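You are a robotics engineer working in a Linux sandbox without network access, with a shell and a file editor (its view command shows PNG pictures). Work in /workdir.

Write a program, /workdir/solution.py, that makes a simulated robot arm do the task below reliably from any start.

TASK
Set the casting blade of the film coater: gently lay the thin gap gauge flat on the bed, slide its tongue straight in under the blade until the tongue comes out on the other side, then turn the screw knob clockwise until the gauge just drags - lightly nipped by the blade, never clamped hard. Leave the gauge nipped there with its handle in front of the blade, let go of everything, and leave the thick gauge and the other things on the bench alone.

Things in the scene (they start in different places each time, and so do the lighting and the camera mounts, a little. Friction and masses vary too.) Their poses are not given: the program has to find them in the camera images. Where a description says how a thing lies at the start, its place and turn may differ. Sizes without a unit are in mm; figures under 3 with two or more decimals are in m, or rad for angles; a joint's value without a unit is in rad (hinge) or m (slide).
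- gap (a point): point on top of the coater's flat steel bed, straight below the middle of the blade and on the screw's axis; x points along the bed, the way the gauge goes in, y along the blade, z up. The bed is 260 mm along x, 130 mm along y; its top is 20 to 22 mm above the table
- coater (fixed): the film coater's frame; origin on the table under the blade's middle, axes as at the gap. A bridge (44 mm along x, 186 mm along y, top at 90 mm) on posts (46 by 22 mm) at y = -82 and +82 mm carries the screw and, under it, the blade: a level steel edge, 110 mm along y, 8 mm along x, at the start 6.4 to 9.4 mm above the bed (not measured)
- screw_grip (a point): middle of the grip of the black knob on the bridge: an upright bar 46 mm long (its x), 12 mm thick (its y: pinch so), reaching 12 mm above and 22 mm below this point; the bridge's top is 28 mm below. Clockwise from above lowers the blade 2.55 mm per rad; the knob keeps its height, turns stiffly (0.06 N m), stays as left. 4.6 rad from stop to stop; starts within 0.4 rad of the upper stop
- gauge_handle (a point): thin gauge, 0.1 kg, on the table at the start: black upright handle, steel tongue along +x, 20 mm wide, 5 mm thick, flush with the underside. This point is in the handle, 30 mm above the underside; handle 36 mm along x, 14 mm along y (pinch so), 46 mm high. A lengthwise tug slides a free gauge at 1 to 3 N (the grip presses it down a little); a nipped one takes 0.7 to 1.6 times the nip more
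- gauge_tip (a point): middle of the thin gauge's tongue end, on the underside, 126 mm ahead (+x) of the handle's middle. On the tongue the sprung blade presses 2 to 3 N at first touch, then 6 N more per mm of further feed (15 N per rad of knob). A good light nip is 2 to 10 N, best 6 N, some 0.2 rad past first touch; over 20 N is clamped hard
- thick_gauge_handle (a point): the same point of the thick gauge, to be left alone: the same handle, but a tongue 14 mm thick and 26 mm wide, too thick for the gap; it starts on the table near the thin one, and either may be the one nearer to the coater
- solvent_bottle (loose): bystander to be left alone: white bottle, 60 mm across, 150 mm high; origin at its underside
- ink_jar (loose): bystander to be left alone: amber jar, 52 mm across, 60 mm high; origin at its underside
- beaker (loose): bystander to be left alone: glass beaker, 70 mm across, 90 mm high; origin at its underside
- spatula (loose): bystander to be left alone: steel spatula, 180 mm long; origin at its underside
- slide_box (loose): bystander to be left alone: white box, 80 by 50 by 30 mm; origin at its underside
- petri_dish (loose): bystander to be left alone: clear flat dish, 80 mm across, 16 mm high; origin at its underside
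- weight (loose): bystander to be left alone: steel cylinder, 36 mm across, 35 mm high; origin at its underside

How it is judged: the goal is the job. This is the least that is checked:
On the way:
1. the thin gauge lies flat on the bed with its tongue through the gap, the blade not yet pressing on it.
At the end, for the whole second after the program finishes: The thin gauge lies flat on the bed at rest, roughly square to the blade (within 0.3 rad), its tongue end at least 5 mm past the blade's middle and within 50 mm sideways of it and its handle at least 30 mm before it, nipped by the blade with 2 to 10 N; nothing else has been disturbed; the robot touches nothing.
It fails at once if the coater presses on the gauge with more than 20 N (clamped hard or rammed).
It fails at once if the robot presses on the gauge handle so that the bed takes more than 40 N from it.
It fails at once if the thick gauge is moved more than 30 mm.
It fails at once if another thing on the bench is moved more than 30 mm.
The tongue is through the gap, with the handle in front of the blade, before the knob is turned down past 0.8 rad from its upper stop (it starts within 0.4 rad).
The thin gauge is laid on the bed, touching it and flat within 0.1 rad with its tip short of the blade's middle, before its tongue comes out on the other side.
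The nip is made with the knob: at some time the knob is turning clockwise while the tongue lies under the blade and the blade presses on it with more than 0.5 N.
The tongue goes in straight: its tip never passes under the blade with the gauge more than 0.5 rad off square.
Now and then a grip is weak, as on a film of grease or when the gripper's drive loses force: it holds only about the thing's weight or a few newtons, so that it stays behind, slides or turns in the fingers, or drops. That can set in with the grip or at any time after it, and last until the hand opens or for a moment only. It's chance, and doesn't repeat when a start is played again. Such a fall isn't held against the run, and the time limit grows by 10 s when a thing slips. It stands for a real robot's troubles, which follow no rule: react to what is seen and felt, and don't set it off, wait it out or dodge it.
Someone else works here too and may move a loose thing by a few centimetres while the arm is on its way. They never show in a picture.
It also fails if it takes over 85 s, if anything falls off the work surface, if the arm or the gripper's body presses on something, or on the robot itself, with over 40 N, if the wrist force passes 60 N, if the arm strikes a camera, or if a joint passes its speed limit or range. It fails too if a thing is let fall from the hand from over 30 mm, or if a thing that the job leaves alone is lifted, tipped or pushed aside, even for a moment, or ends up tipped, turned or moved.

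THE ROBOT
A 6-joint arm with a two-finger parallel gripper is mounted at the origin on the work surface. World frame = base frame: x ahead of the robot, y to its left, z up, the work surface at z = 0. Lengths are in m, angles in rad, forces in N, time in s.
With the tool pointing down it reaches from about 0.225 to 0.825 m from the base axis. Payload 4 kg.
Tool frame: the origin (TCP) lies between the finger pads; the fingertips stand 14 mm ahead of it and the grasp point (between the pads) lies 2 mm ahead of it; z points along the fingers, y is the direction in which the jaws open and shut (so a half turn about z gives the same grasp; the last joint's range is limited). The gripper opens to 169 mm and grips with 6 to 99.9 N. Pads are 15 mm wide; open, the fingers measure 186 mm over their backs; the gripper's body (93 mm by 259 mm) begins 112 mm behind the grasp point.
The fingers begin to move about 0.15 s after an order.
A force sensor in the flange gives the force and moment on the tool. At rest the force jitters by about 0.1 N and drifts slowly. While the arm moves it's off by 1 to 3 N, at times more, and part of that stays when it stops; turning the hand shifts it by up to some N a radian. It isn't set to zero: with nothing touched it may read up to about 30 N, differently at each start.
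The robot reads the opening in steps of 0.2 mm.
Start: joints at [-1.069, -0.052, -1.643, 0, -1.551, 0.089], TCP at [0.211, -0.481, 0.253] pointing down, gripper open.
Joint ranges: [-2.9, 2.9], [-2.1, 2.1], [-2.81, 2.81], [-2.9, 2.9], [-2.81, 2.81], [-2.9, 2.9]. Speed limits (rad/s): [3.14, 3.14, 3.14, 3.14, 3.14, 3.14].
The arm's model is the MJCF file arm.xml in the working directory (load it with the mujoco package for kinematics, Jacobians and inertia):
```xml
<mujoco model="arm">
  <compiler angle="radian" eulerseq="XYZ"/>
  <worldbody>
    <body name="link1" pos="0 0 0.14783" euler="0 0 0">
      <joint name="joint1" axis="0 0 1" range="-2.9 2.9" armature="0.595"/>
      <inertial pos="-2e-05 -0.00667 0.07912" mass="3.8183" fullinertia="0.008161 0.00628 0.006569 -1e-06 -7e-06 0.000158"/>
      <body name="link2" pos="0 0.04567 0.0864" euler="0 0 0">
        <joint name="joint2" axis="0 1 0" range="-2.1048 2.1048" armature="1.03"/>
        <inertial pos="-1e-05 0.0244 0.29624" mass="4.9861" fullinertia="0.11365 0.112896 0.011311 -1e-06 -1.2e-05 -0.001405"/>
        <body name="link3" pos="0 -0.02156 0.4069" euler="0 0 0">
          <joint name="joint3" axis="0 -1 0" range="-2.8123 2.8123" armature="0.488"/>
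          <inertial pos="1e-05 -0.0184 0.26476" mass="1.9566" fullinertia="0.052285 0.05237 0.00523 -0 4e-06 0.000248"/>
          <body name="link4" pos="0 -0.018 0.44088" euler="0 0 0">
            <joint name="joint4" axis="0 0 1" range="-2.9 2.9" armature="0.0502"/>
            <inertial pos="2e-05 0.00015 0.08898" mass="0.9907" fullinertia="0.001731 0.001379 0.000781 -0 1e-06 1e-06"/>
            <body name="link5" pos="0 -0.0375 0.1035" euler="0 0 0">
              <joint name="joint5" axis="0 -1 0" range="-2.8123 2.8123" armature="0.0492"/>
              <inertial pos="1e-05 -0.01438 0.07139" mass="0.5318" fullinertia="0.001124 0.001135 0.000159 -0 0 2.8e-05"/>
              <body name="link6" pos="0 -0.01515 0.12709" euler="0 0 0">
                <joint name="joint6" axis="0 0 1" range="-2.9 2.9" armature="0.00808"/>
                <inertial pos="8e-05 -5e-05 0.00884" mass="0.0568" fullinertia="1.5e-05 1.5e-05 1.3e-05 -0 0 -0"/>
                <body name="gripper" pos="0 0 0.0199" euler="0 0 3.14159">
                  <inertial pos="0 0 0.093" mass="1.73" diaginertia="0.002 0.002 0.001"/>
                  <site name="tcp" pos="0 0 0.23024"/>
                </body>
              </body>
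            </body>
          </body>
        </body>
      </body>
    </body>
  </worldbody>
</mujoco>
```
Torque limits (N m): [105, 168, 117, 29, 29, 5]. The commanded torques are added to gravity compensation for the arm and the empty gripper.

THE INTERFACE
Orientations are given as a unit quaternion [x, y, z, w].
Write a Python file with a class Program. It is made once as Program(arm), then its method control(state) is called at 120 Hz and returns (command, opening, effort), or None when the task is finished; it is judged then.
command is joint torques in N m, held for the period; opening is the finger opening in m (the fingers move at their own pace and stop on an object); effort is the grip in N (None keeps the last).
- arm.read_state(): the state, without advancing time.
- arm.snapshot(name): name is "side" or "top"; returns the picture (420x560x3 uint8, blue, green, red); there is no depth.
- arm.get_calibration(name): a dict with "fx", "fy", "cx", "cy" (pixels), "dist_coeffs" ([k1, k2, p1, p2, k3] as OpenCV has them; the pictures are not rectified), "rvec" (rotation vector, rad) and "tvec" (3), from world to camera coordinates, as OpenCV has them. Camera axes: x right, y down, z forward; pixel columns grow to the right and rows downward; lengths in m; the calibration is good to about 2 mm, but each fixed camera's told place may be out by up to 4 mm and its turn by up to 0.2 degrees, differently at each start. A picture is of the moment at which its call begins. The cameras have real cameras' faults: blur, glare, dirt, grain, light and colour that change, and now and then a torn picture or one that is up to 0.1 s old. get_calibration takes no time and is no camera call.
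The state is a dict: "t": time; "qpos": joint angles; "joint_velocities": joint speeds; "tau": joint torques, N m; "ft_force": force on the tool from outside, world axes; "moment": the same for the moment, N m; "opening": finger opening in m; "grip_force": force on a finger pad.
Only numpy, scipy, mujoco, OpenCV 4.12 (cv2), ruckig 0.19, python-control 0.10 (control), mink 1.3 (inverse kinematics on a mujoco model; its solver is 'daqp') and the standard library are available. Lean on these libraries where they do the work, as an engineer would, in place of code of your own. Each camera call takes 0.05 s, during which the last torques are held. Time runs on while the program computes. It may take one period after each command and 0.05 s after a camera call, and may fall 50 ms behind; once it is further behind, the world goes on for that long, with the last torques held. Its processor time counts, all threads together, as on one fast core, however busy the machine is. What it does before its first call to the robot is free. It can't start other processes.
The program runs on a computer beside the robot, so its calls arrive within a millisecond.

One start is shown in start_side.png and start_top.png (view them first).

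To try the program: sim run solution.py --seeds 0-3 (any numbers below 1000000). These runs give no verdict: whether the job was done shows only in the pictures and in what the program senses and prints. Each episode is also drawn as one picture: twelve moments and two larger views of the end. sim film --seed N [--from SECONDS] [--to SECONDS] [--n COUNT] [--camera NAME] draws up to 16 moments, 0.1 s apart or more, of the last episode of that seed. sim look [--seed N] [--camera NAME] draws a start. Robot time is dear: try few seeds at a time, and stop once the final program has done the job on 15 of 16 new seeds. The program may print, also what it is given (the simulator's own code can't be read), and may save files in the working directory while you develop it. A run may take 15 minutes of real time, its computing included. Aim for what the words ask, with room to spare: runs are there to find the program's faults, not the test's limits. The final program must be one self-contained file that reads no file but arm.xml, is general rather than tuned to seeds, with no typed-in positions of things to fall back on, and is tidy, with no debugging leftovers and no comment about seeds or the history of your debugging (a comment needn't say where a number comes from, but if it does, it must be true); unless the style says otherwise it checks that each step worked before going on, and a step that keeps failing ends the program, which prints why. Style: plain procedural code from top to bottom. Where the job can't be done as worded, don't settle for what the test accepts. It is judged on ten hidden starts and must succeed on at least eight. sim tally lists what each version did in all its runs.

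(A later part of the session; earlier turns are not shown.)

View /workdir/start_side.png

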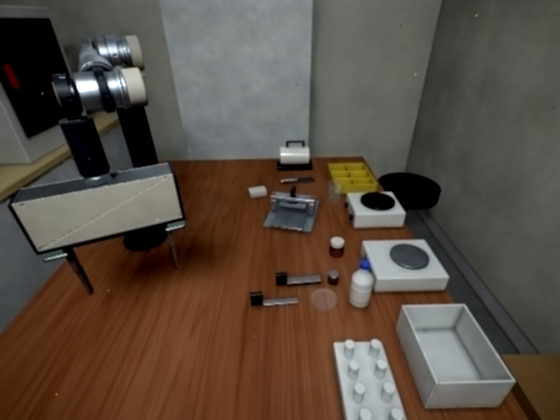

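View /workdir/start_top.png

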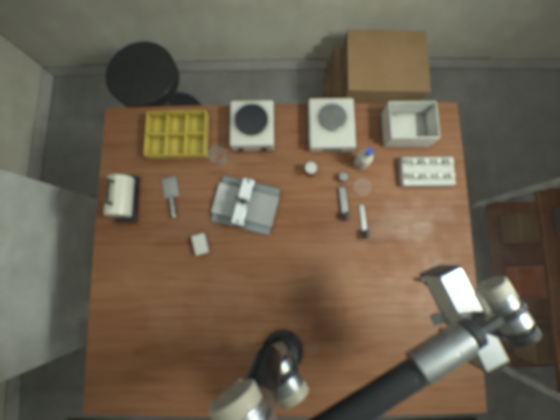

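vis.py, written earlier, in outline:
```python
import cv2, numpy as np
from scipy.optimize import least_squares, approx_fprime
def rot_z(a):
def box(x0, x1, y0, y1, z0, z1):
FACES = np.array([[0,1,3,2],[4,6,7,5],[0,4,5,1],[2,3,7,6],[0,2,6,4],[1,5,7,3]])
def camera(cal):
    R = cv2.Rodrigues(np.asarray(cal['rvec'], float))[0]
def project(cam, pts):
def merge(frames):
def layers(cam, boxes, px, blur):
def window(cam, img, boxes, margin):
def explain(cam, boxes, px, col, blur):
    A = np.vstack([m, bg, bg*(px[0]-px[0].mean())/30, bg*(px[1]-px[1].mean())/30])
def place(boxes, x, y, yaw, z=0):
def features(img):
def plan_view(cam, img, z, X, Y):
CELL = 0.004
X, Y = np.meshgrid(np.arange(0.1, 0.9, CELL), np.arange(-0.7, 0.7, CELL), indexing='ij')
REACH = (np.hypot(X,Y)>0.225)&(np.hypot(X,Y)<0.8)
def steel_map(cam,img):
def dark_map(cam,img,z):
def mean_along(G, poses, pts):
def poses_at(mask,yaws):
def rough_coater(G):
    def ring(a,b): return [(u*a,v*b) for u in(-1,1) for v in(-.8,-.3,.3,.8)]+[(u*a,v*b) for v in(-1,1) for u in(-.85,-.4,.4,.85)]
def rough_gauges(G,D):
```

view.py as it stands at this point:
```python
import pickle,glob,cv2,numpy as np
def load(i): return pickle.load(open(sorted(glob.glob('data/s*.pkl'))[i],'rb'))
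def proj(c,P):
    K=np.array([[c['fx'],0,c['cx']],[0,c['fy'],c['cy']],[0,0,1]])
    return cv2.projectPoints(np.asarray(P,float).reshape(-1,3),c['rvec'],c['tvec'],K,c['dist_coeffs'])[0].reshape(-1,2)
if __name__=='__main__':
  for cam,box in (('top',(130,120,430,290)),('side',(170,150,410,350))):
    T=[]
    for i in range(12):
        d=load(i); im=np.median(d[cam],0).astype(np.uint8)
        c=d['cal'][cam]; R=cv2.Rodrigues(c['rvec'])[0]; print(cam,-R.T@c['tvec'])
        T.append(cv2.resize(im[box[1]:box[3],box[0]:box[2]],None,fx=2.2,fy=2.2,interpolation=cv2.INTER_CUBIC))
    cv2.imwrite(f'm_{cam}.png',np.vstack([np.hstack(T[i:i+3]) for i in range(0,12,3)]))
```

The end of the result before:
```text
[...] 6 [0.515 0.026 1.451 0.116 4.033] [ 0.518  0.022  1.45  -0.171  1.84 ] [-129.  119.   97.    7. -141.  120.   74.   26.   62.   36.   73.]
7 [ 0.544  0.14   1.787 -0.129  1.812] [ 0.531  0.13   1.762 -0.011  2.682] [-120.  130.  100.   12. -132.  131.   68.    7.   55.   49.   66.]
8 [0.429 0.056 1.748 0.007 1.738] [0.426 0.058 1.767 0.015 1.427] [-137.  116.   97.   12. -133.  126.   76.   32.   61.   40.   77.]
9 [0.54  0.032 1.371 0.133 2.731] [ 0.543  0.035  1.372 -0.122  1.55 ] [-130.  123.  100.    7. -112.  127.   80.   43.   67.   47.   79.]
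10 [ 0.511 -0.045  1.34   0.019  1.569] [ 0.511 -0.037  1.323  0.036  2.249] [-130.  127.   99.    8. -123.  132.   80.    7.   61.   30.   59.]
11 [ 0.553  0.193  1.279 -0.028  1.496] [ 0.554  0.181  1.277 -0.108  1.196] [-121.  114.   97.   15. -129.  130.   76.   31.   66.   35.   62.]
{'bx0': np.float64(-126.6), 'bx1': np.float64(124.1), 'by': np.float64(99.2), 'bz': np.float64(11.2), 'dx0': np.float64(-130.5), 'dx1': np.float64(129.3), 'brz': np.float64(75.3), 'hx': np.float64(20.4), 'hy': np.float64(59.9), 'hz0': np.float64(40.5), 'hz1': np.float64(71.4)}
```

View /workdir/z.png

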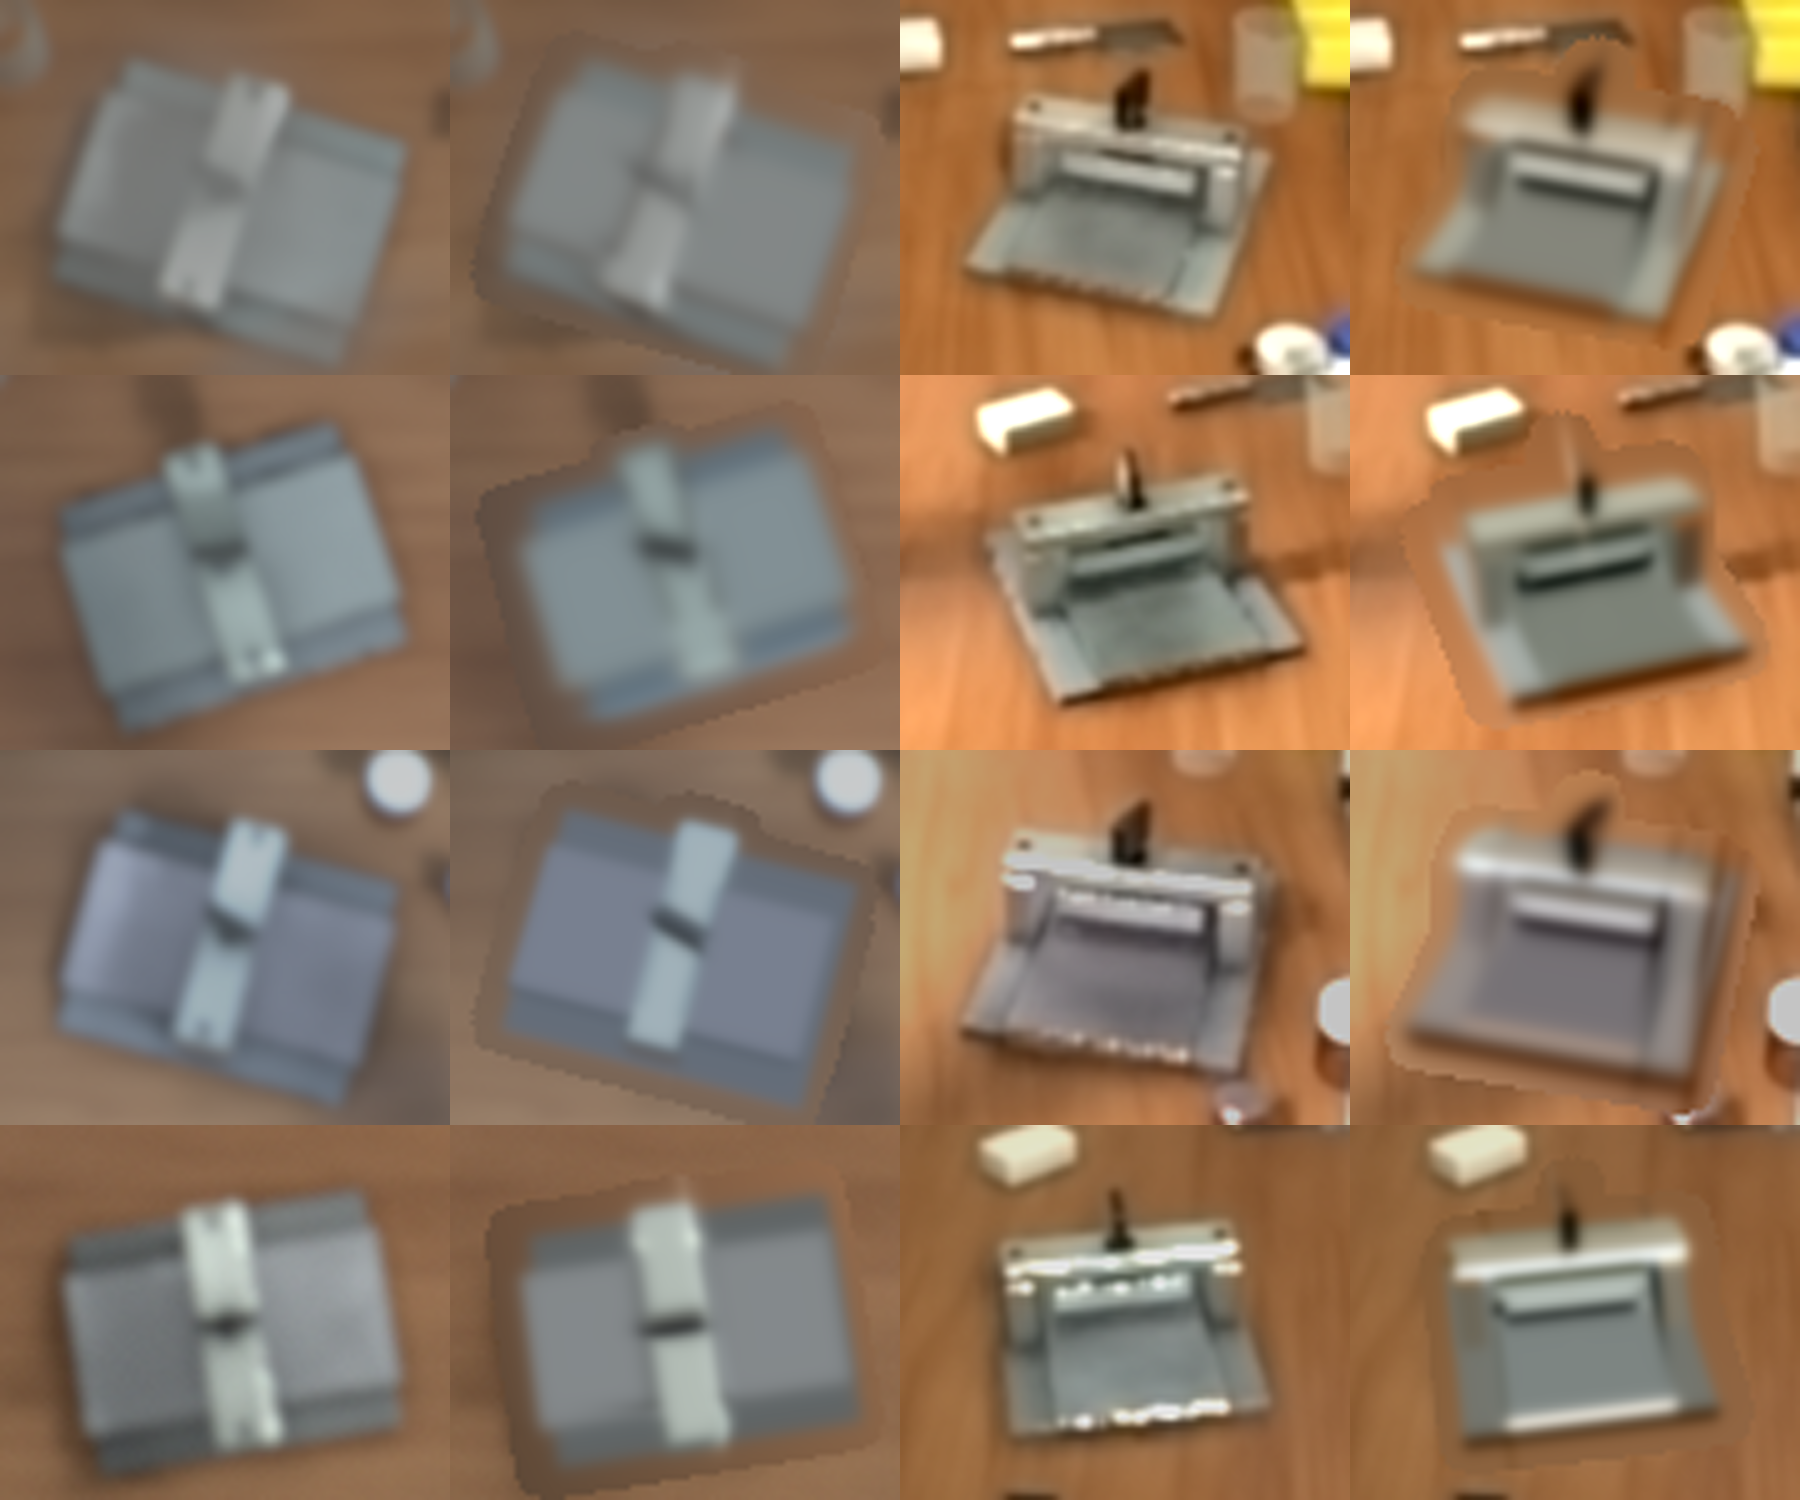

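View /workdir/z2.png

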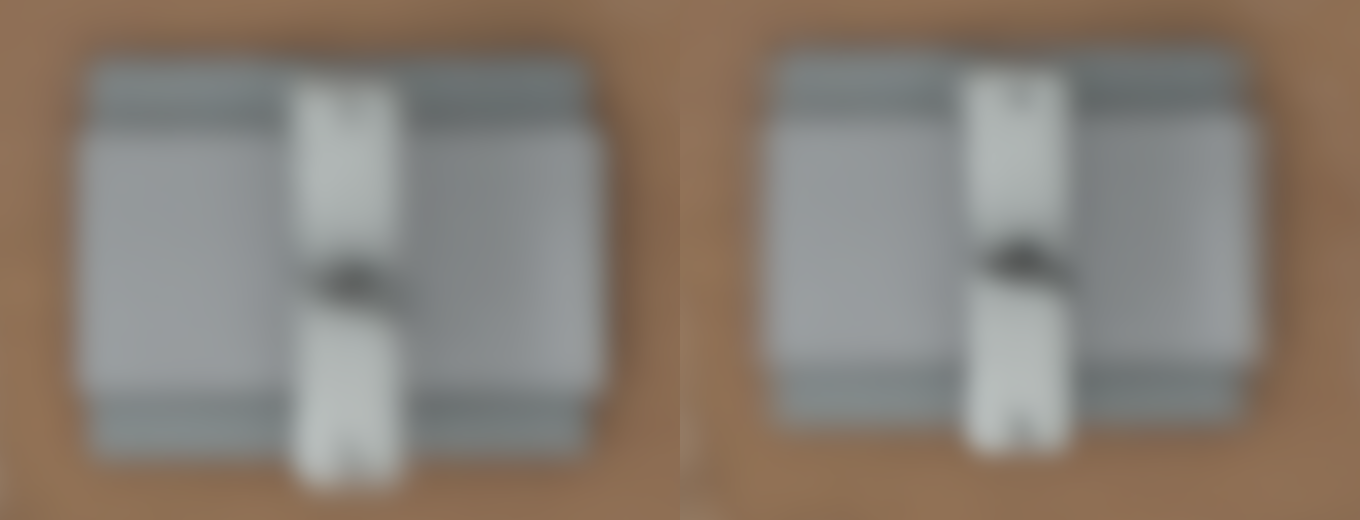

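```bash
cd /workdir; cat > t4.py <<'E'
from vis import *; from view import load
import pickle,time
np.set_printoptions(precision=3,suppress=True,linewidth=220)
R=pickle.load(open('rough.pkl','rb'))
def coater(k): return [box(-126,126,-100,100,0,11),box(-130,130,-65,65,11,21),box(-10,10,-57,57,30,62),box(-23,23,-93,-71,11,74),box(-23,23,71,93,11,74),box(-22,22,-93,93,74,90),box(-23,23,-6,6,96,130)@rot_z(k).T]
H=box(-18,18,-7,7,0,46); THIN=[box(18,126,-10,10,0,5),H]; THICK=[box(18,126,-13,13,0,14),H]
BL={'top':1.4,'side':1.0}
def chan(im,n):
    g=im.mean(2); g=g/np.median(g[150:300,200:330]); c=(im[...,2]-im[...,0])/(im[...,2]+im[...,0]+20); c=c/np.median(c[150:300,200:330])
    return np.dstack([g,c*{'top':1,'side':.4}[n]])
T=[]
for i in range(12):
    d=load(i); cam={n:camera(d['cal'][n]) for n in('top','side')}; im={n:chan(merge(d[n][:3]),n) for n in cam}
    t=time.process_time(); row=[]
    def fit(n,make,p0,sc,mg=4):
        px,col=window(cam[n],im[n],make(p0),mg)
        p,c=solve(lambda p:explain(cam[n],make(p),px,col,BL[n])[0].ravel(),p0,np.array(sc),loss='soft_l1',f_scale=0.1)
        return p,c
    P={n:fit(n,lambda p:place(coater(-.2),*p),np.array(R[i][0][1:4]),[.005,.005,.05])[0] for n in cam}
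    K={n:fit(n,lambda p:place(coater(p[0])[-2:-1],*P[n])+place(coater(p[0])[-1:],p[1],p[2],P[n][2]),np.r_[-.2,P[n][:2]],[.2,.003,.003])[0] for n in cam}
    print(i,'coater',P['top'],(P['side']-P['top'])*1000,'knob',K['top'][0].round(2),K['side'][0].round(2),(K['side'][1:]-P['side'][:2])*1000, round(time.process_time()-t,2))
    for g in R[i][1][:2]:
        o={}
        for n in cam:
            p0=np.array(g[1:]); p0=fit(n,lambda p:place(THIN,*p),p0,[.005,.005,.05])[0]
            px,col=window(cam[n],im[n],place(THICK,*p0),4)
            o[n]=[solve(lambda p:explain(cam[n],place(M,*p),px,col,BL[n])[0].ravel(),p0,np.array([.003,.003,.03]),loss='soft_l1',f_scale=0.1) for M in(THIN,THICK)]
        lr={n:np.log(o[n][0][1]/o[n][1][1]) for n in cam}; k=int(sum(lr.values())>0)
        G=steel_map(cam['top'],merge(d['top'][:3])); pp=o['top'][k][0][None]
        prof=np.array([mean_along(G,pp,[(u,v) for u in range(40,111,10)])[0] for v in range(-28,29,2)]); prof-=(prof[0]+prof[-1])/2
        print('    ',o['top'][k][0],((o['side'][k][0]-o['top'][k][0])*1000).round(),'thickness evidence',np.array(list(lr.values())),'mass',round(prof.sum()*2,1),round(time.process_time()-t,2))
E
OPENBLAS_NUM_THREADS=1 python t4.py
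```

```text
0 coater [0.622 0.088 1.249] [ -4.787  -7.575 -11.379] knob -0.09 -0.1 [-1.162 -2.408] 0.29
     [ 0.425 -0.266  0.54 ] [  -3.   -6. -174.] thickness evidence [0.171 0.034] mass 28.0 0.52
     [ 0.521 -0.29   0.328] [ -6.  -3. -19.] thickness evidence [0.447 0.004] mass 34.1 0.68
1 coater [0.509 0.087 1.868] [  4.989 -11.707  -2.589] knob -0.22 -0.12 [-0.67 -0.6 ] 0.24
     [ 0.39  -0.289 -0.192] [  8. -12.  91.] thickness evidence [0.342 0.001] mass 30.6 0.44
     [ 0.504 -0.38  -0.397] [ 8. -2. 45.] thickness evidence [ 0.866 -0.144] mass 36.5 0.68
2 coater [0.601 0.112 1.299] [-0.482 -5.558  2.451] knob -0.24 -0.19 [ 0.516 -4.597] 0.19
     [ 0.486 -0.26  -0.019] [ 1. -5. 27.] thickness evidence [ 0.782 -0.182] mass 30.5 0.35
     [ 0.481 -0.35   0.025] [ 0.  0. 63.] thickness evidence [ 0.406 -0.199] mass 35.5 0.5
3 coater [0.579 0.014 1.629] [-2.36  -1.025 -0.76 ] knob -0.31 -0.31 [ 3.345 -3.847] 0.36
     [ 0.495 -0.239  0.169] [-1. -4. 12.] thickness evidence [0.843 0.362] mass 36.5 0.54
     [ 0.487 -0.291 -0.215] [  4.  -4. -89.] thickness evidence [ 0.805 -0.093] mass 30.6 0.69
4 coater [ 0.616 -0.024  1.288] [0.883 5.957 3.702] knob -0.14 -0.2 [-1.44  -4.926] 0.24
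     [ 0.479 -0.372  0.139] [-1. -3. 31.] thickness evidence [0.856 0.096] mass 40.3 0.41
     [ 0.365 -0.291  0.014] [-0. -2. 26.] thickness evidence [ 0.02  -0.261] mass 26.6 0.58
5 coater [0.493 0.117 1.308] [ 1.664 -2.035 -1.966] knob -0.14 -0.04 [ 0.644 -2.727] 0.23
     [ 0.526 -0.303  0.116] [0. 2. 7.] thickness evidence [0.717 0.672] mass 34.4 0.42
     [ 0.412 -0.344 -0.328] [  5.  -2. -26.] thickness evidence [0.311 0.048] mass 28.3 0.62
6 coater [0.511 0.017 1.487] [  5.56    1.689 -26.601] knob -0.1 -0.18 [-1.168 -1.672] 0.22
     [ 0.39  -0.325 -0.423] [ -1.   1. -35.] thickness evidence [ 0.138 -0.039] mass 25.6 0.38
     [ 0.52  -0.428  0.046] [ -1.   3. -20.] thickness evidence [0.462 0.169] mass 33.8 0.73
7 coater [0.545 0.142 1.755] [ -9.139  -3.241 -22.214] knob -0.13 -0.21 [2.267 1.243] 0.41
     [ 0.492 -0.277 -0.127] [-8. -8. 41.] thickness evidence [ 0.495 -0.016] mass 39.6 0.67
     [ 0.452 -0.331 -0.451] [-5. -3. 46.] thickness evidence [ 0.314 -0.103] mass 29.1 0.85
8 coater [0.429 0.054 1.76 ] [ 0.297  5.846 -3.72 ] knob -0.05 -0.16 [ 1.708 -5.289] 0.23
     [ 0.327 -0.377 -0.278] [  1.  -0. -11.] thickness evidence [0.644 0.489] mass 36.4 0.43
     [ 0.388 -0.203 -0.101] [  1.  -5. -65.] thickness evidence [ 0.405 -0.136] mass 30.1 0.6
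9 coater [0.543 0.03  1.395] [-1.051  2.896 -5.039] knob -0.1 -0.21 [-0.28  -3.917] 0.18
     [ 0.467 -0.36  -0.125] [ -3.   1. -19.] thickness evidence [0.706 0.063] mass 33.5 0.33
     [ 0.474 -0.231 -0.277] [ -0.  -4. -43.] thickness evidence [ 0.357 -0.042] mass 25.3 0.5
10 coater [ 0.513 -0.043  1.345] [ -2.075   4.574 -16.278] knob -0.05 -0.09 [-1.31  -3.434] 0.19
     [ 0.477 -0.235 -0.18 ] [ -3.   2. -10.] thickness evidence [ 0.62  -0.069] mass 38.2 0.34
     [ 0.452 -0.329 -0.038] [ -0.  -1. -40.] thickness evidence [ 0.432 -0.061] mass 32.3 0.51
11 coater [0.553 0.194 1.269] [ 0.521 -7.993 -0.877] knob -0.26 -0.17 [1.587 6.458] 0.22
     [ 0.479 -0.267 -0.033] [ 3. -2. 14.] thickness evidence [ 0.632 -0.038] mass 43.0 0.43
     [ 0.474 -0.38   0.306] [  6.  -3. -31.] thickness evidence [ 0.349 -0.252] mass 31.5 0.61
```

```bash
cd /workdir; cat >> t4.py <<'E'
E
cat > t5.py <<'E'
from vis import *; from view import load
import pickle,time,glob
np.set_printoptions(precision=3,suppress=True,linewidth=220)
H=box(-18,18,-7,7,0,46); THIN=[box(18,126,-10,10,0,5),H]; THICK=[box(18,126,-13,13,0,14),H]
BL={'top':1.5,'side':1.3}
def chan(im,n):
    g=im.mean(2); g=g/np.median(g[150:300,200:330]); c=(im[...,2]-im[...,0])/(im[...,2]+im[...,0]+20); c=c/np.median(c[150:300,200:330])
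    return np.dstack([g,c*{'top':1,'side':.3}[n]])
T=[]
for i in range(len(glob.glob('data/s*pkl'))):
    d=load(i); cam={n:camera(d['cal'][n]) for n in('top','side')}; raw={n:merge(d[n][:3]) for n in cam}; im={n:chan(raw[n],n) for n in cam}
    G=steel_map(cam['top'],raw['top']); D=dark_map(cam['side'],raw['side'],0.025)
    def fit(n,make,p0,sc,mg=4):
        px,col=window(cam[n],im[n],make(p0),mg)
        return solve(lambda p:explain(cam[n],make(p),px,col,BL[n])[0].ravel(),p0,np.array(sc),loss='soft_l1',f_scale=0.1)
    row=[];F=[]
    for g in rough_gauges(G,D)[:2]:
        p=fit('top',lambda p:place(THIN,*p),np.array(g[1:]),[.005,.005,.05])[0]
        v,u=np.mgrid[-30:30.1,-30:140]/1000; c,s=np.cos(p[2]),np.sin(p[2]); f=[]
        for n in cam:
            S=plan_view(cam[n],raw[n],0.005,p[0]+c*u+s*v,p[1]+s*u-c*v)
            row.append(cv2.resize(S/S.mean()*110,None,fx=2.5,fy=2.5))
            pr=np.median(S[:,75:145],1); t=np.linspace(0,1,len(pr))[:,None]; bg=pr[:3].mean(0)*(1-t)+pr[-3:].mean(0)*t
            q=pr/bg; st=np.log(q[:,0]/q[:,2]); lin=1-(pr[:,2]-pr[:,0])/(bg[:,2]-bg[:,0]); dist=np.linalg.norm(np.log(q),axis=1)
            f+=[st.sum()/st.max(),lin.sum(),lin.sum()/lin.max(),dist.sum()/dist.max()]
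        F.append(f)
    F=np.array(F); L=np.log(np.abs(F[1]/F[0])); sg=np.sign(np.median(L)); print(i,sg,L*sg,F[int(sg<0)].round(0))
    T.append(np.hstack(row if sg>0 else row[2:]+row[:2]))
cv2.imwrite('z.png',np.clip(np.vstack(T[-12:]),0,255).astype(np.uint8))
E
OPENBLAS_NUM_THREADS=1 python t5.py
```

View /workdir/z.png

```text
0 1.0 [ 0.305  0.38   0.297  0.263 -0.253  0.877  0.407 -0.322] [27. 29. 26. 25. 27.  9. 22. 28.]
1 1.0 [ 0.207  0.271  0.227  0.219 -0.199  0.48   0.14  -0.347] [26. 32. 25. 24. 27. 17. 29. 24.]
2 nan [nan nan nan nan nan nan nan nan] [ 30.  28.  28.  27. -inf  12.  30.  nan]
3 nan [nan nan nan nan nan nan nan nan] [ 36.  39.  34.  31. -inf  13.  40.  nan]
4 -1.0 [ 0.248  0.202  0.262  0.283 -0.597  0.293  0.01  -0.545] [25. 41. 25. 25. 26. 15. 28. 25.]
5 -1.0 [ 0.217  0.216  0.225  0.2   -7.253 -0.151 -0.087 -0.067] [30. 27. 28. 26. 27. 20. 29. 27.]
6 1.0 [ 0.308  0.467  0.28   0.294 -2.861 -0.064 -0.095 -0.635] [27. 25. 26. 24. 23. 20. 30. 25.]
7 -1.0 [ 0.173  0.25   0.219  0.164 -0.066  0.209  0.071  0.338] [31. 31. 30. 30. 30. 23. 31. 20.]
8 -1.0 [ 0.193  0.344  0.221  0.18  -0.227  0.323 -0.077 -0.094] [30. 31. 28. 26. 31. 19. 33. 25.]
9 -1.0 [ 0.278  0.349  0.278  0.277 -0.095  0.385  0.013 -0.211] [28. 25. 27. 25. 28. 17. 31. 26.]
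10 -1.0 [ 0.167  0.234  0.154  0.159 -1.95   0.093  0.031 -0.461] [31. 33. 30. 28. 26. 18. 30. 19.]
11 -1.0 [ 0.257  0.284  0.281  0.235 -0.335  0.249 -0.078  0.119] [29. 29. 29. 28. 24. 17. 24. 24.]
/workdir/t5.py:24: RuntimeWarning: divide by zero encountered in log
  q=pr/bg; st=np.log(q[:,0]/q[:,2]); lin=1-(pr[:,2]-pr[:,0])/(bg[:,2]-bg[:,0]); dist=np.linalg.norm(np.log(q),axis=1)
/workdir/t5.py:25: RuntimeWarning: invalid value encountered in scalar divide
  f+=[st.sum()/st.max(),lin.sum(),lin.sum()/lin.max(),dist.sum()/dist.max()]
/workdir/t5.py:24: RuntimeWarning: invalid value encountered in divide
  q=pr/bg; st=np.log(q[:,0]/q[:,2]); lin=1-(pr[:,2]-pr[:,0])/(bg[:,2]-bg[:,0]); dist=np.linalg.norm(np.log(q),axis=1)
/workdir/t5.py:27: RuntimeWarning: divide by zero encountered in log
  F=np.array(F); L=np.log(np.abs(F[1]/F[0])); sg=np.sign(np.median(L)); print(i,sg,L*sg,F[int(sg<0)].round(0))
```

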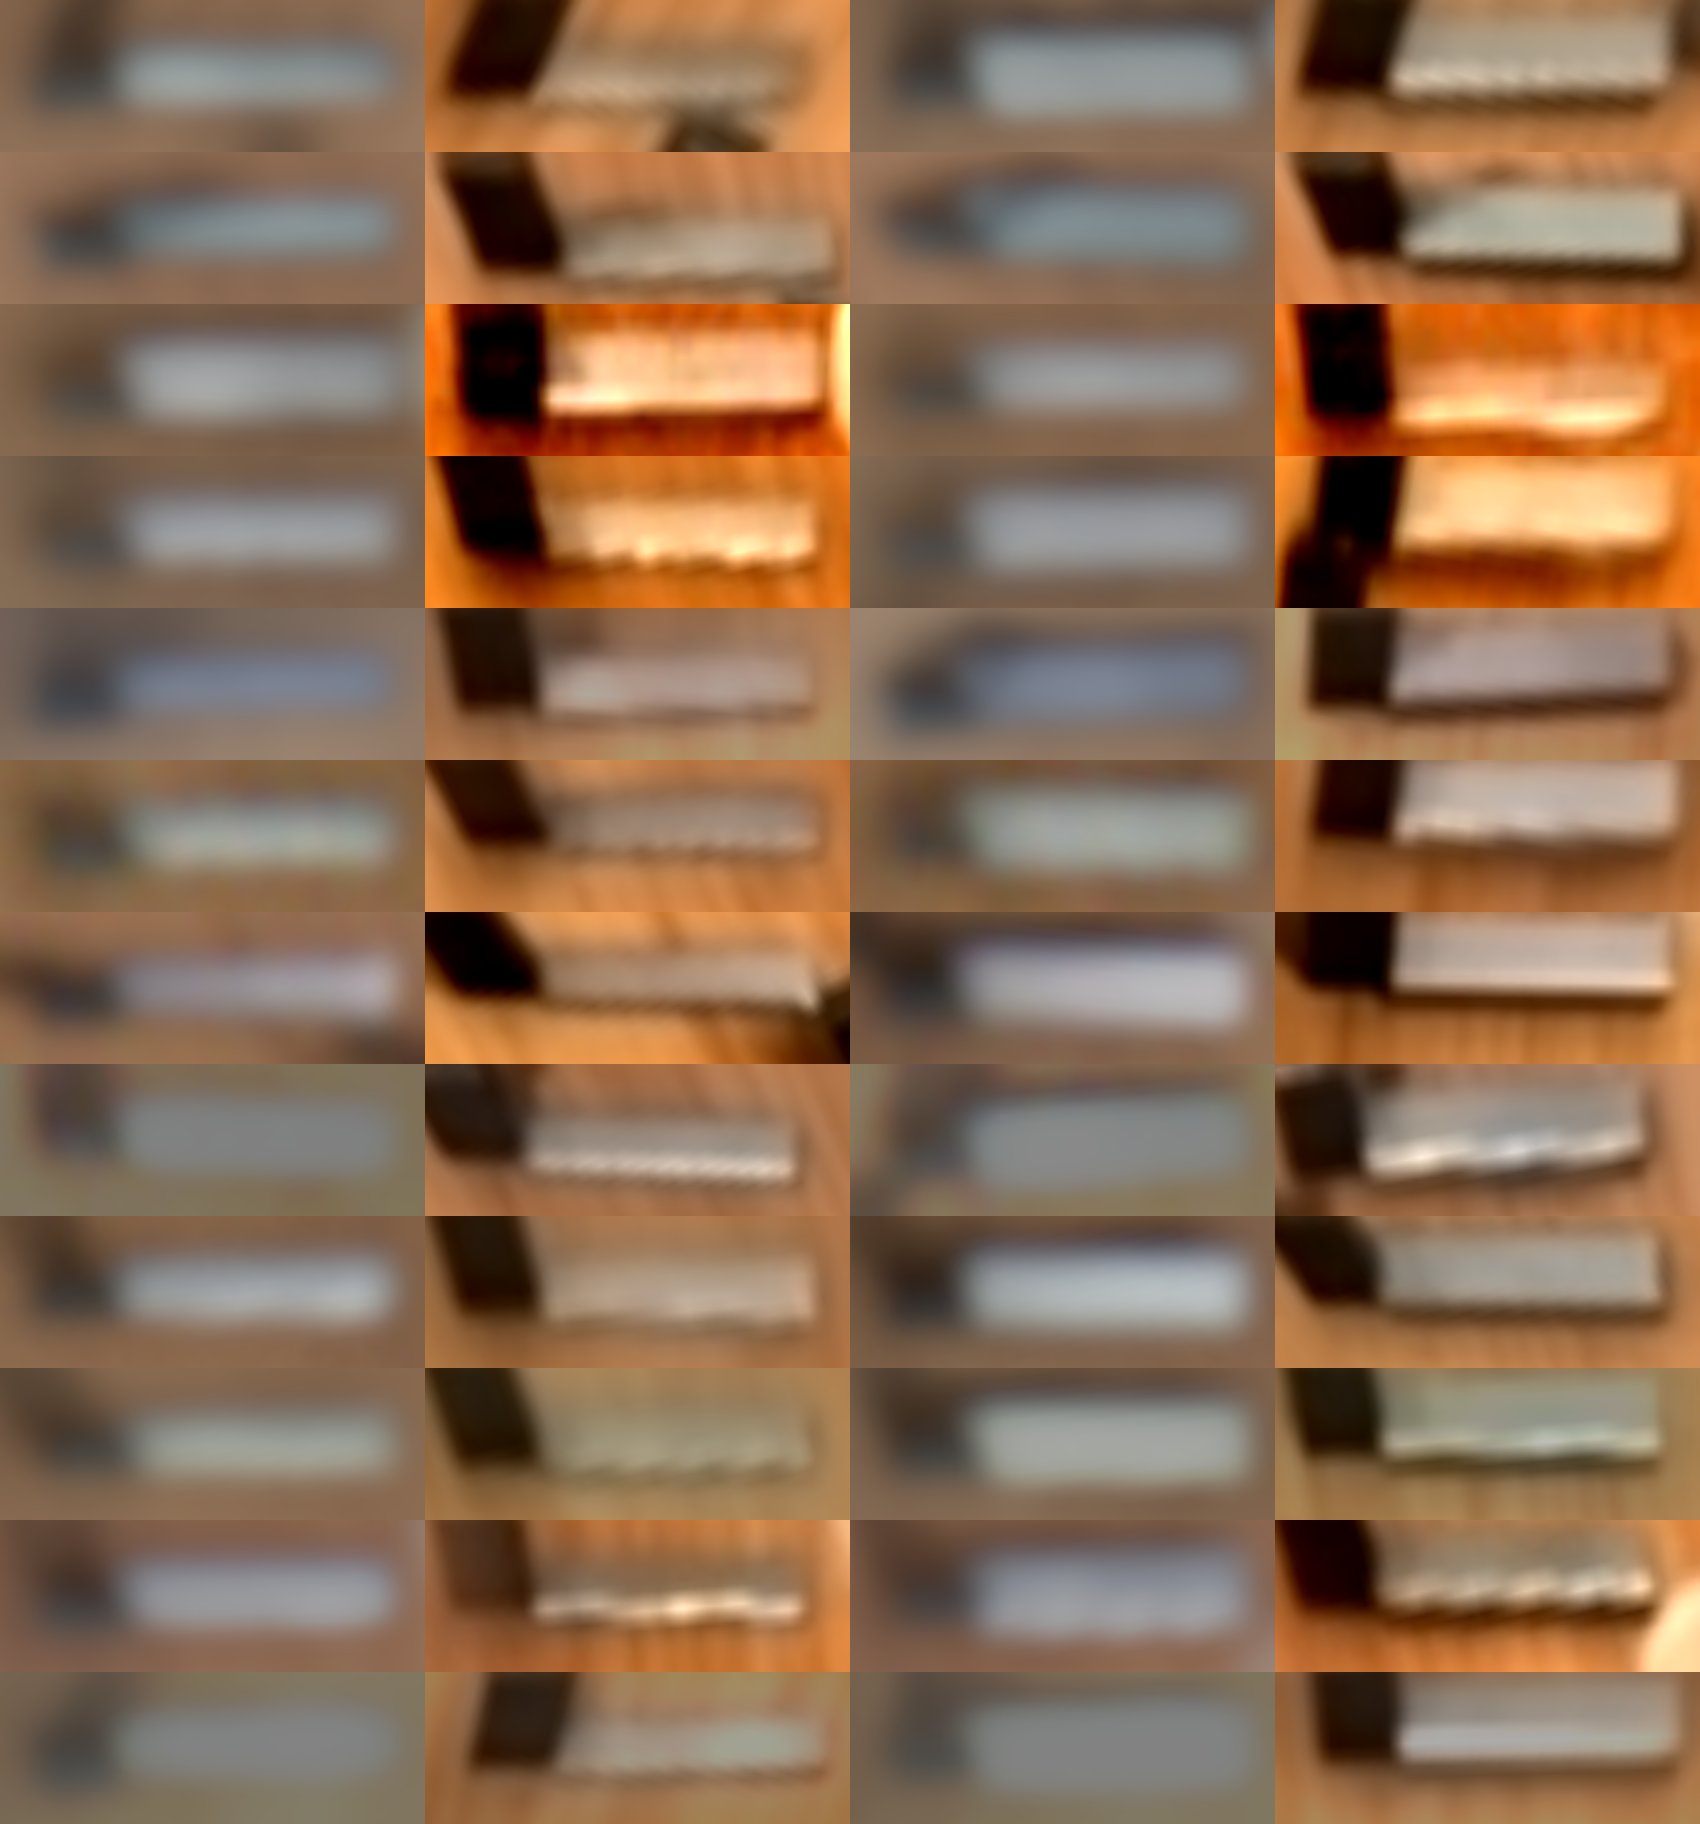

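```bash
cd /workdir; cat > c1.py <<'E'
import numpy as np, mujoco, pickle
from ruckig import Ruckig, InputParameter, Trajectory, Synchronization
from scipy.spatial.transform import Rotation
DT=1/120
m=mujoco.MjModel.from_xml_path('arm.xml'); d=mujoco.MjData(m)
def fk(q):
    d.qpos[:]=q; mujoco.mj_kinematics(m,d); mujoco.mj_comPos(m,d)
    J=np.zeros((6,6)); mujoco.mj_jacSite(m,d,J[:3],J[3:],0)
    return d.site_xpos[0].copy(), d.site_xmat[0].reshape(3,3).copy(), J
def down(a): 
    c,s=np.cos(a),np.sin(a); return np.array([[c,s,0],[s,-c,0],[0,0,-1.]])
def ik(q,P):
    for _ in range(2):
        p,R,J=fk(q); q=q+np.linalg.solve(J,np.r_[P[:3]-p,Rotation.from_matrix(down(P[3])@R.T).as_rotvec()])
    return q
class Program:
    def __init__(s,arm):
        s.arm=arm; s.g=s.run(); s.log=[]; s.op=0.169; s.I=np.zeros(6); s.w=25
    def control(s,st):
        s.st=st
        if not s.log:
            s.qr=st['qpos'].copy(); s.vr=np.zeros(6); p,R,_=fk(s.qr); s.P=np.r_[p,np.arctan2(R[1,0],R[0,0])]; print(s.P,R)
            s.qr=ik(s.qr,s.P)
        if next(s.g,1): 
            pickle.dump(s.log,open('c1.pkl','wb')); return None
        q=ik(s.qr,s.P); v=(q-s.qr)/DT; a=(v-s.vr)/DT; s.qr,s.vr=q,v
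        e=q-st['qpos']; s.I+=e*DT; w=s.w
        d.qpos[:]=st['qpos']; d.qvel[:]=v; d.qacc[:]=0; m.opt.gravity[:]=0; mujoco.mj_forward(m,d); M=np.zeros((6,6)); mujoco.mj_fullM(m,M,d.qM) if hasattr(d,'qM') else mujoco.mj_fullM(m,d,M)
        tau=M@(a+w*w*e+1.6*w*(v-st['joint_velocities'])+w**3*.15*s.I)+d.qfrc_bias
        s.log.append(dict(st,qr=q,vr=v,ar=a,cmd=tau,P=s.P.copy(),p=fk(st['qpos'])[0],op=s.op,M=M))
        return tau,s.op,20
    def move(s,T,dur):
        A=s.P.copy(); n=int(dur/DT)
        for i in range(1,n+1):
            u=i/n; s.P=A+(np.array(T)-A)*u**3*(10-15*u+6*u*u); yield
    def wait(s,t):
        for i in range(int(t/DT)): yield
    def run(s):
        yield from s.wait(.3); s.op=.04
        y=s.P[3]+1.1
        yield from s.move([.45,-.1,.25,y],1.6); yield from s.wait(.6); s.op=0
        yield from s.move([.45,-.1,.2,y],.6); yield from s.wait(.4); s.op=.04
        yield from s.move([.45,-.09,.2,y],1); yield from s.move([.45,-.1,.2,y],1)
        yield from s.move([.45,-.1,.2,y+1],1.5);yield from s.wait(.4)
        s.w=38
        yield from s.move([.45,-.09,.2,y+1],1); yield from s.move([.45,-.1,.2,y+1],1)
        yield from s.move([.45,-.1,.2,y],1.5);yield from s.wait(.4)
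        yield from s.move([.45,.0,.3,y+1],.7);yield from s.wait(.6)
E
python -c "
import mujoco;print(mujoco.__version__, mujoco.mj_fullM.__doc__)
import matplotlib" ; sim run c1.py --seeds 0
cat > plot.py <<'E'
import cv2,numpy as np
def plot(t,rows,fn='p.png',W=1800,H=190,marks=()):
    im=np.full((H*len(rows),W,3),255,np.uint8); C=[(0,0,220),(0,150,0),(220,0,0),(0,160,200),(200,0,200),(0,0,0)]
    X=60+(t-t[0])/(t[-1]-t[0])*(W-70)
    for k,(n,y) in enumerate(rows):
        y=np.asarray(y,float).reshape(len(t),-1); lo,hi=y.min(),y.max()+1e-9; f=lambda v:k*H+H-12-(v-lo)/(hi-lo)*(H-24)
        for v in np.linspace(lo,hi,5): cv2.line(im,(60,int(f(v))),(W,int(f(v))),(225,)*3); cv2.putText(im,f'{v:.3g}',(0,int(f(v))+4),0,.4,(0,0,0))
        for s in np.arange(np.ceil(t[0]),t[-1],1 if t[-1]-t[0]<40 else 2): x=int(np.interp(s,t,X)); cv2.line(im,(x,k*H),(x,k*H+H),(225,)*3); cv2.putText(im,f'{s:g}',(x,k*H+H-2),0,.35,(0,0,0))
        for j in range(y.shape[1]): cv2.polylines(im,[np.int32(np.c_[X,f(y[:,j])]*8)],False,C[j],1,cv2.LINE_AA,3)
        cv2.putText(im,n,(70,k*H+16),0,.55,(0,0,0)); cv2.line(im,(0,k*H),(W,k*H),(0,0,0))
    cv2.imwrite(fn,im)
E
cat > p1.py <<'E'
from plot import *; import pickle
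L=pickle.load(open('c1.pkl','rb')); g=lambda k:np.array([l[k] for l in L]); t=g('t')
fr=g('cmd')-np.einsum('nij,nj->ni',g('M'),g('ar'))
plot(t,[('perr mm',1e3*(g('P')[:,:3]-g('p'))),('qerr',g('qr')-g('qpos')),('v',g('joint_velocities')),('fric123',fr[:,:3]),('fric456',fr[:,3:]),('F',g('ft_force')-g('ft_force')[0]),('M',g('moment')-g('moment')[0]),('open',np.c_[g('opening'),g('op')]),('grip',g('grip_force'))])
print(np.diag(L[300]['M']),np.diff(t).max())
E
python p1.py
```

View /workdir/p.png

```text
3.10.0 mj_fullM(m: mujoco._structs.MjModel, d: mujoco._structs.MjData, dst: typing.Annotated[numpy.typing.NDArray[numpy.float64], "[m, n]", "flags.writeable", "flags.c_contiguous"]) -> None

Convert sparse inertia matrix into full (i.e. dense) matrix.

seed 0: stopped at 0.00 s: the program stopped with an error, or used up its computing time (0.0 s)
  peaks (forces smoothed over 0.04 s; joint_speed as a share of its limit): {'wrist_N': 0.0, 'joint_speed': 0.0}
  printed:
    Traceback (most recent call last):
      File "/workdir/c1.py", line 28, in control
        d.qpos[:]=st['qpos']; d.qvel[:]=v; d.qacc[:]=0; m.opt.gravity[:]=0; mujoco.mj_forward(m,d); M=np.zeros((6,6)); mujoco.mj_fullM(m,M,d.qM) if hasattr(d,'qM') else mujoco.mj_fullM(m,d,M)
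                                                                                                                       ~~~~~~~~~~~~~~~^^^^^^^^^^
    TypeError: mj_fullM(): incompatible function arguments. The following argument types are supported:
        1. (m: mujoco._structs.MjModel, d: mujoco._structs.MjData, dst: typing.Annotated[numpy.typing.NDArray[numpy.float64], "[m, n]", "flags.writeable", "flags.c_contiguous"]) -> None
    
    Invoked with: <mujoco._structs.MjModel object at 0x7f3d76f2efb0>, array([[0., 0., 0., 0., 0., 0.],
           [0., 0., 0., 0., 0., 0.],
           [0., 0., 0., 0., 0., 0.],
           [0., 0., 0., 0., 0., 0.],
           [0., 0., 0., 0., 0., 0.],
           [0., 0., 0., 0., 0., 0.]]), array([ 1.70759174e+00,  3.21129604e+00, -9.11712226e-02,  1.76154976e+00,
           -1.01625823e+00,  2.23622815e-02,  1.63856505e-01, -6.57758334e-02,
            6.21435220e-02,  2.41091348e-01,  1.55749524e-01, -5.15991346e-04,
            1.11969935e-01,  7.52916271e-02,  2.10527232e-02,  9.09300051e-03,
           -3.29871282e-07,  2.22163270e-05, -3.93159508e-06,  2.94605216e-06,
           -1.01059981e-03])
    [ 0.21144286 -0.48010625  0.24985546 -1.1583453 ] [[ 0.4008535  -0.91614087  0.00154299]
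     [-0.91613531 -0.40084341  0.00454432]
     [-0.00354474 -0.0032352  -0.99998848]]
1 run
Traceback (most recent call last):
  File "/workdir/p1.py", line 2, in <module>
    L=pickle.load(open('c1.pkl','rb')); g=lambda k:np.array([l[k] for l in L]); t=g('t')
                  ~~~~^^^^^^^^^^^^^^^
FileNotFoundError: [Errno 2] No such file or directory: 'c1.pkl'
```

```text
The path /workdir/p.png does not exist. Please provide a valid path.
```

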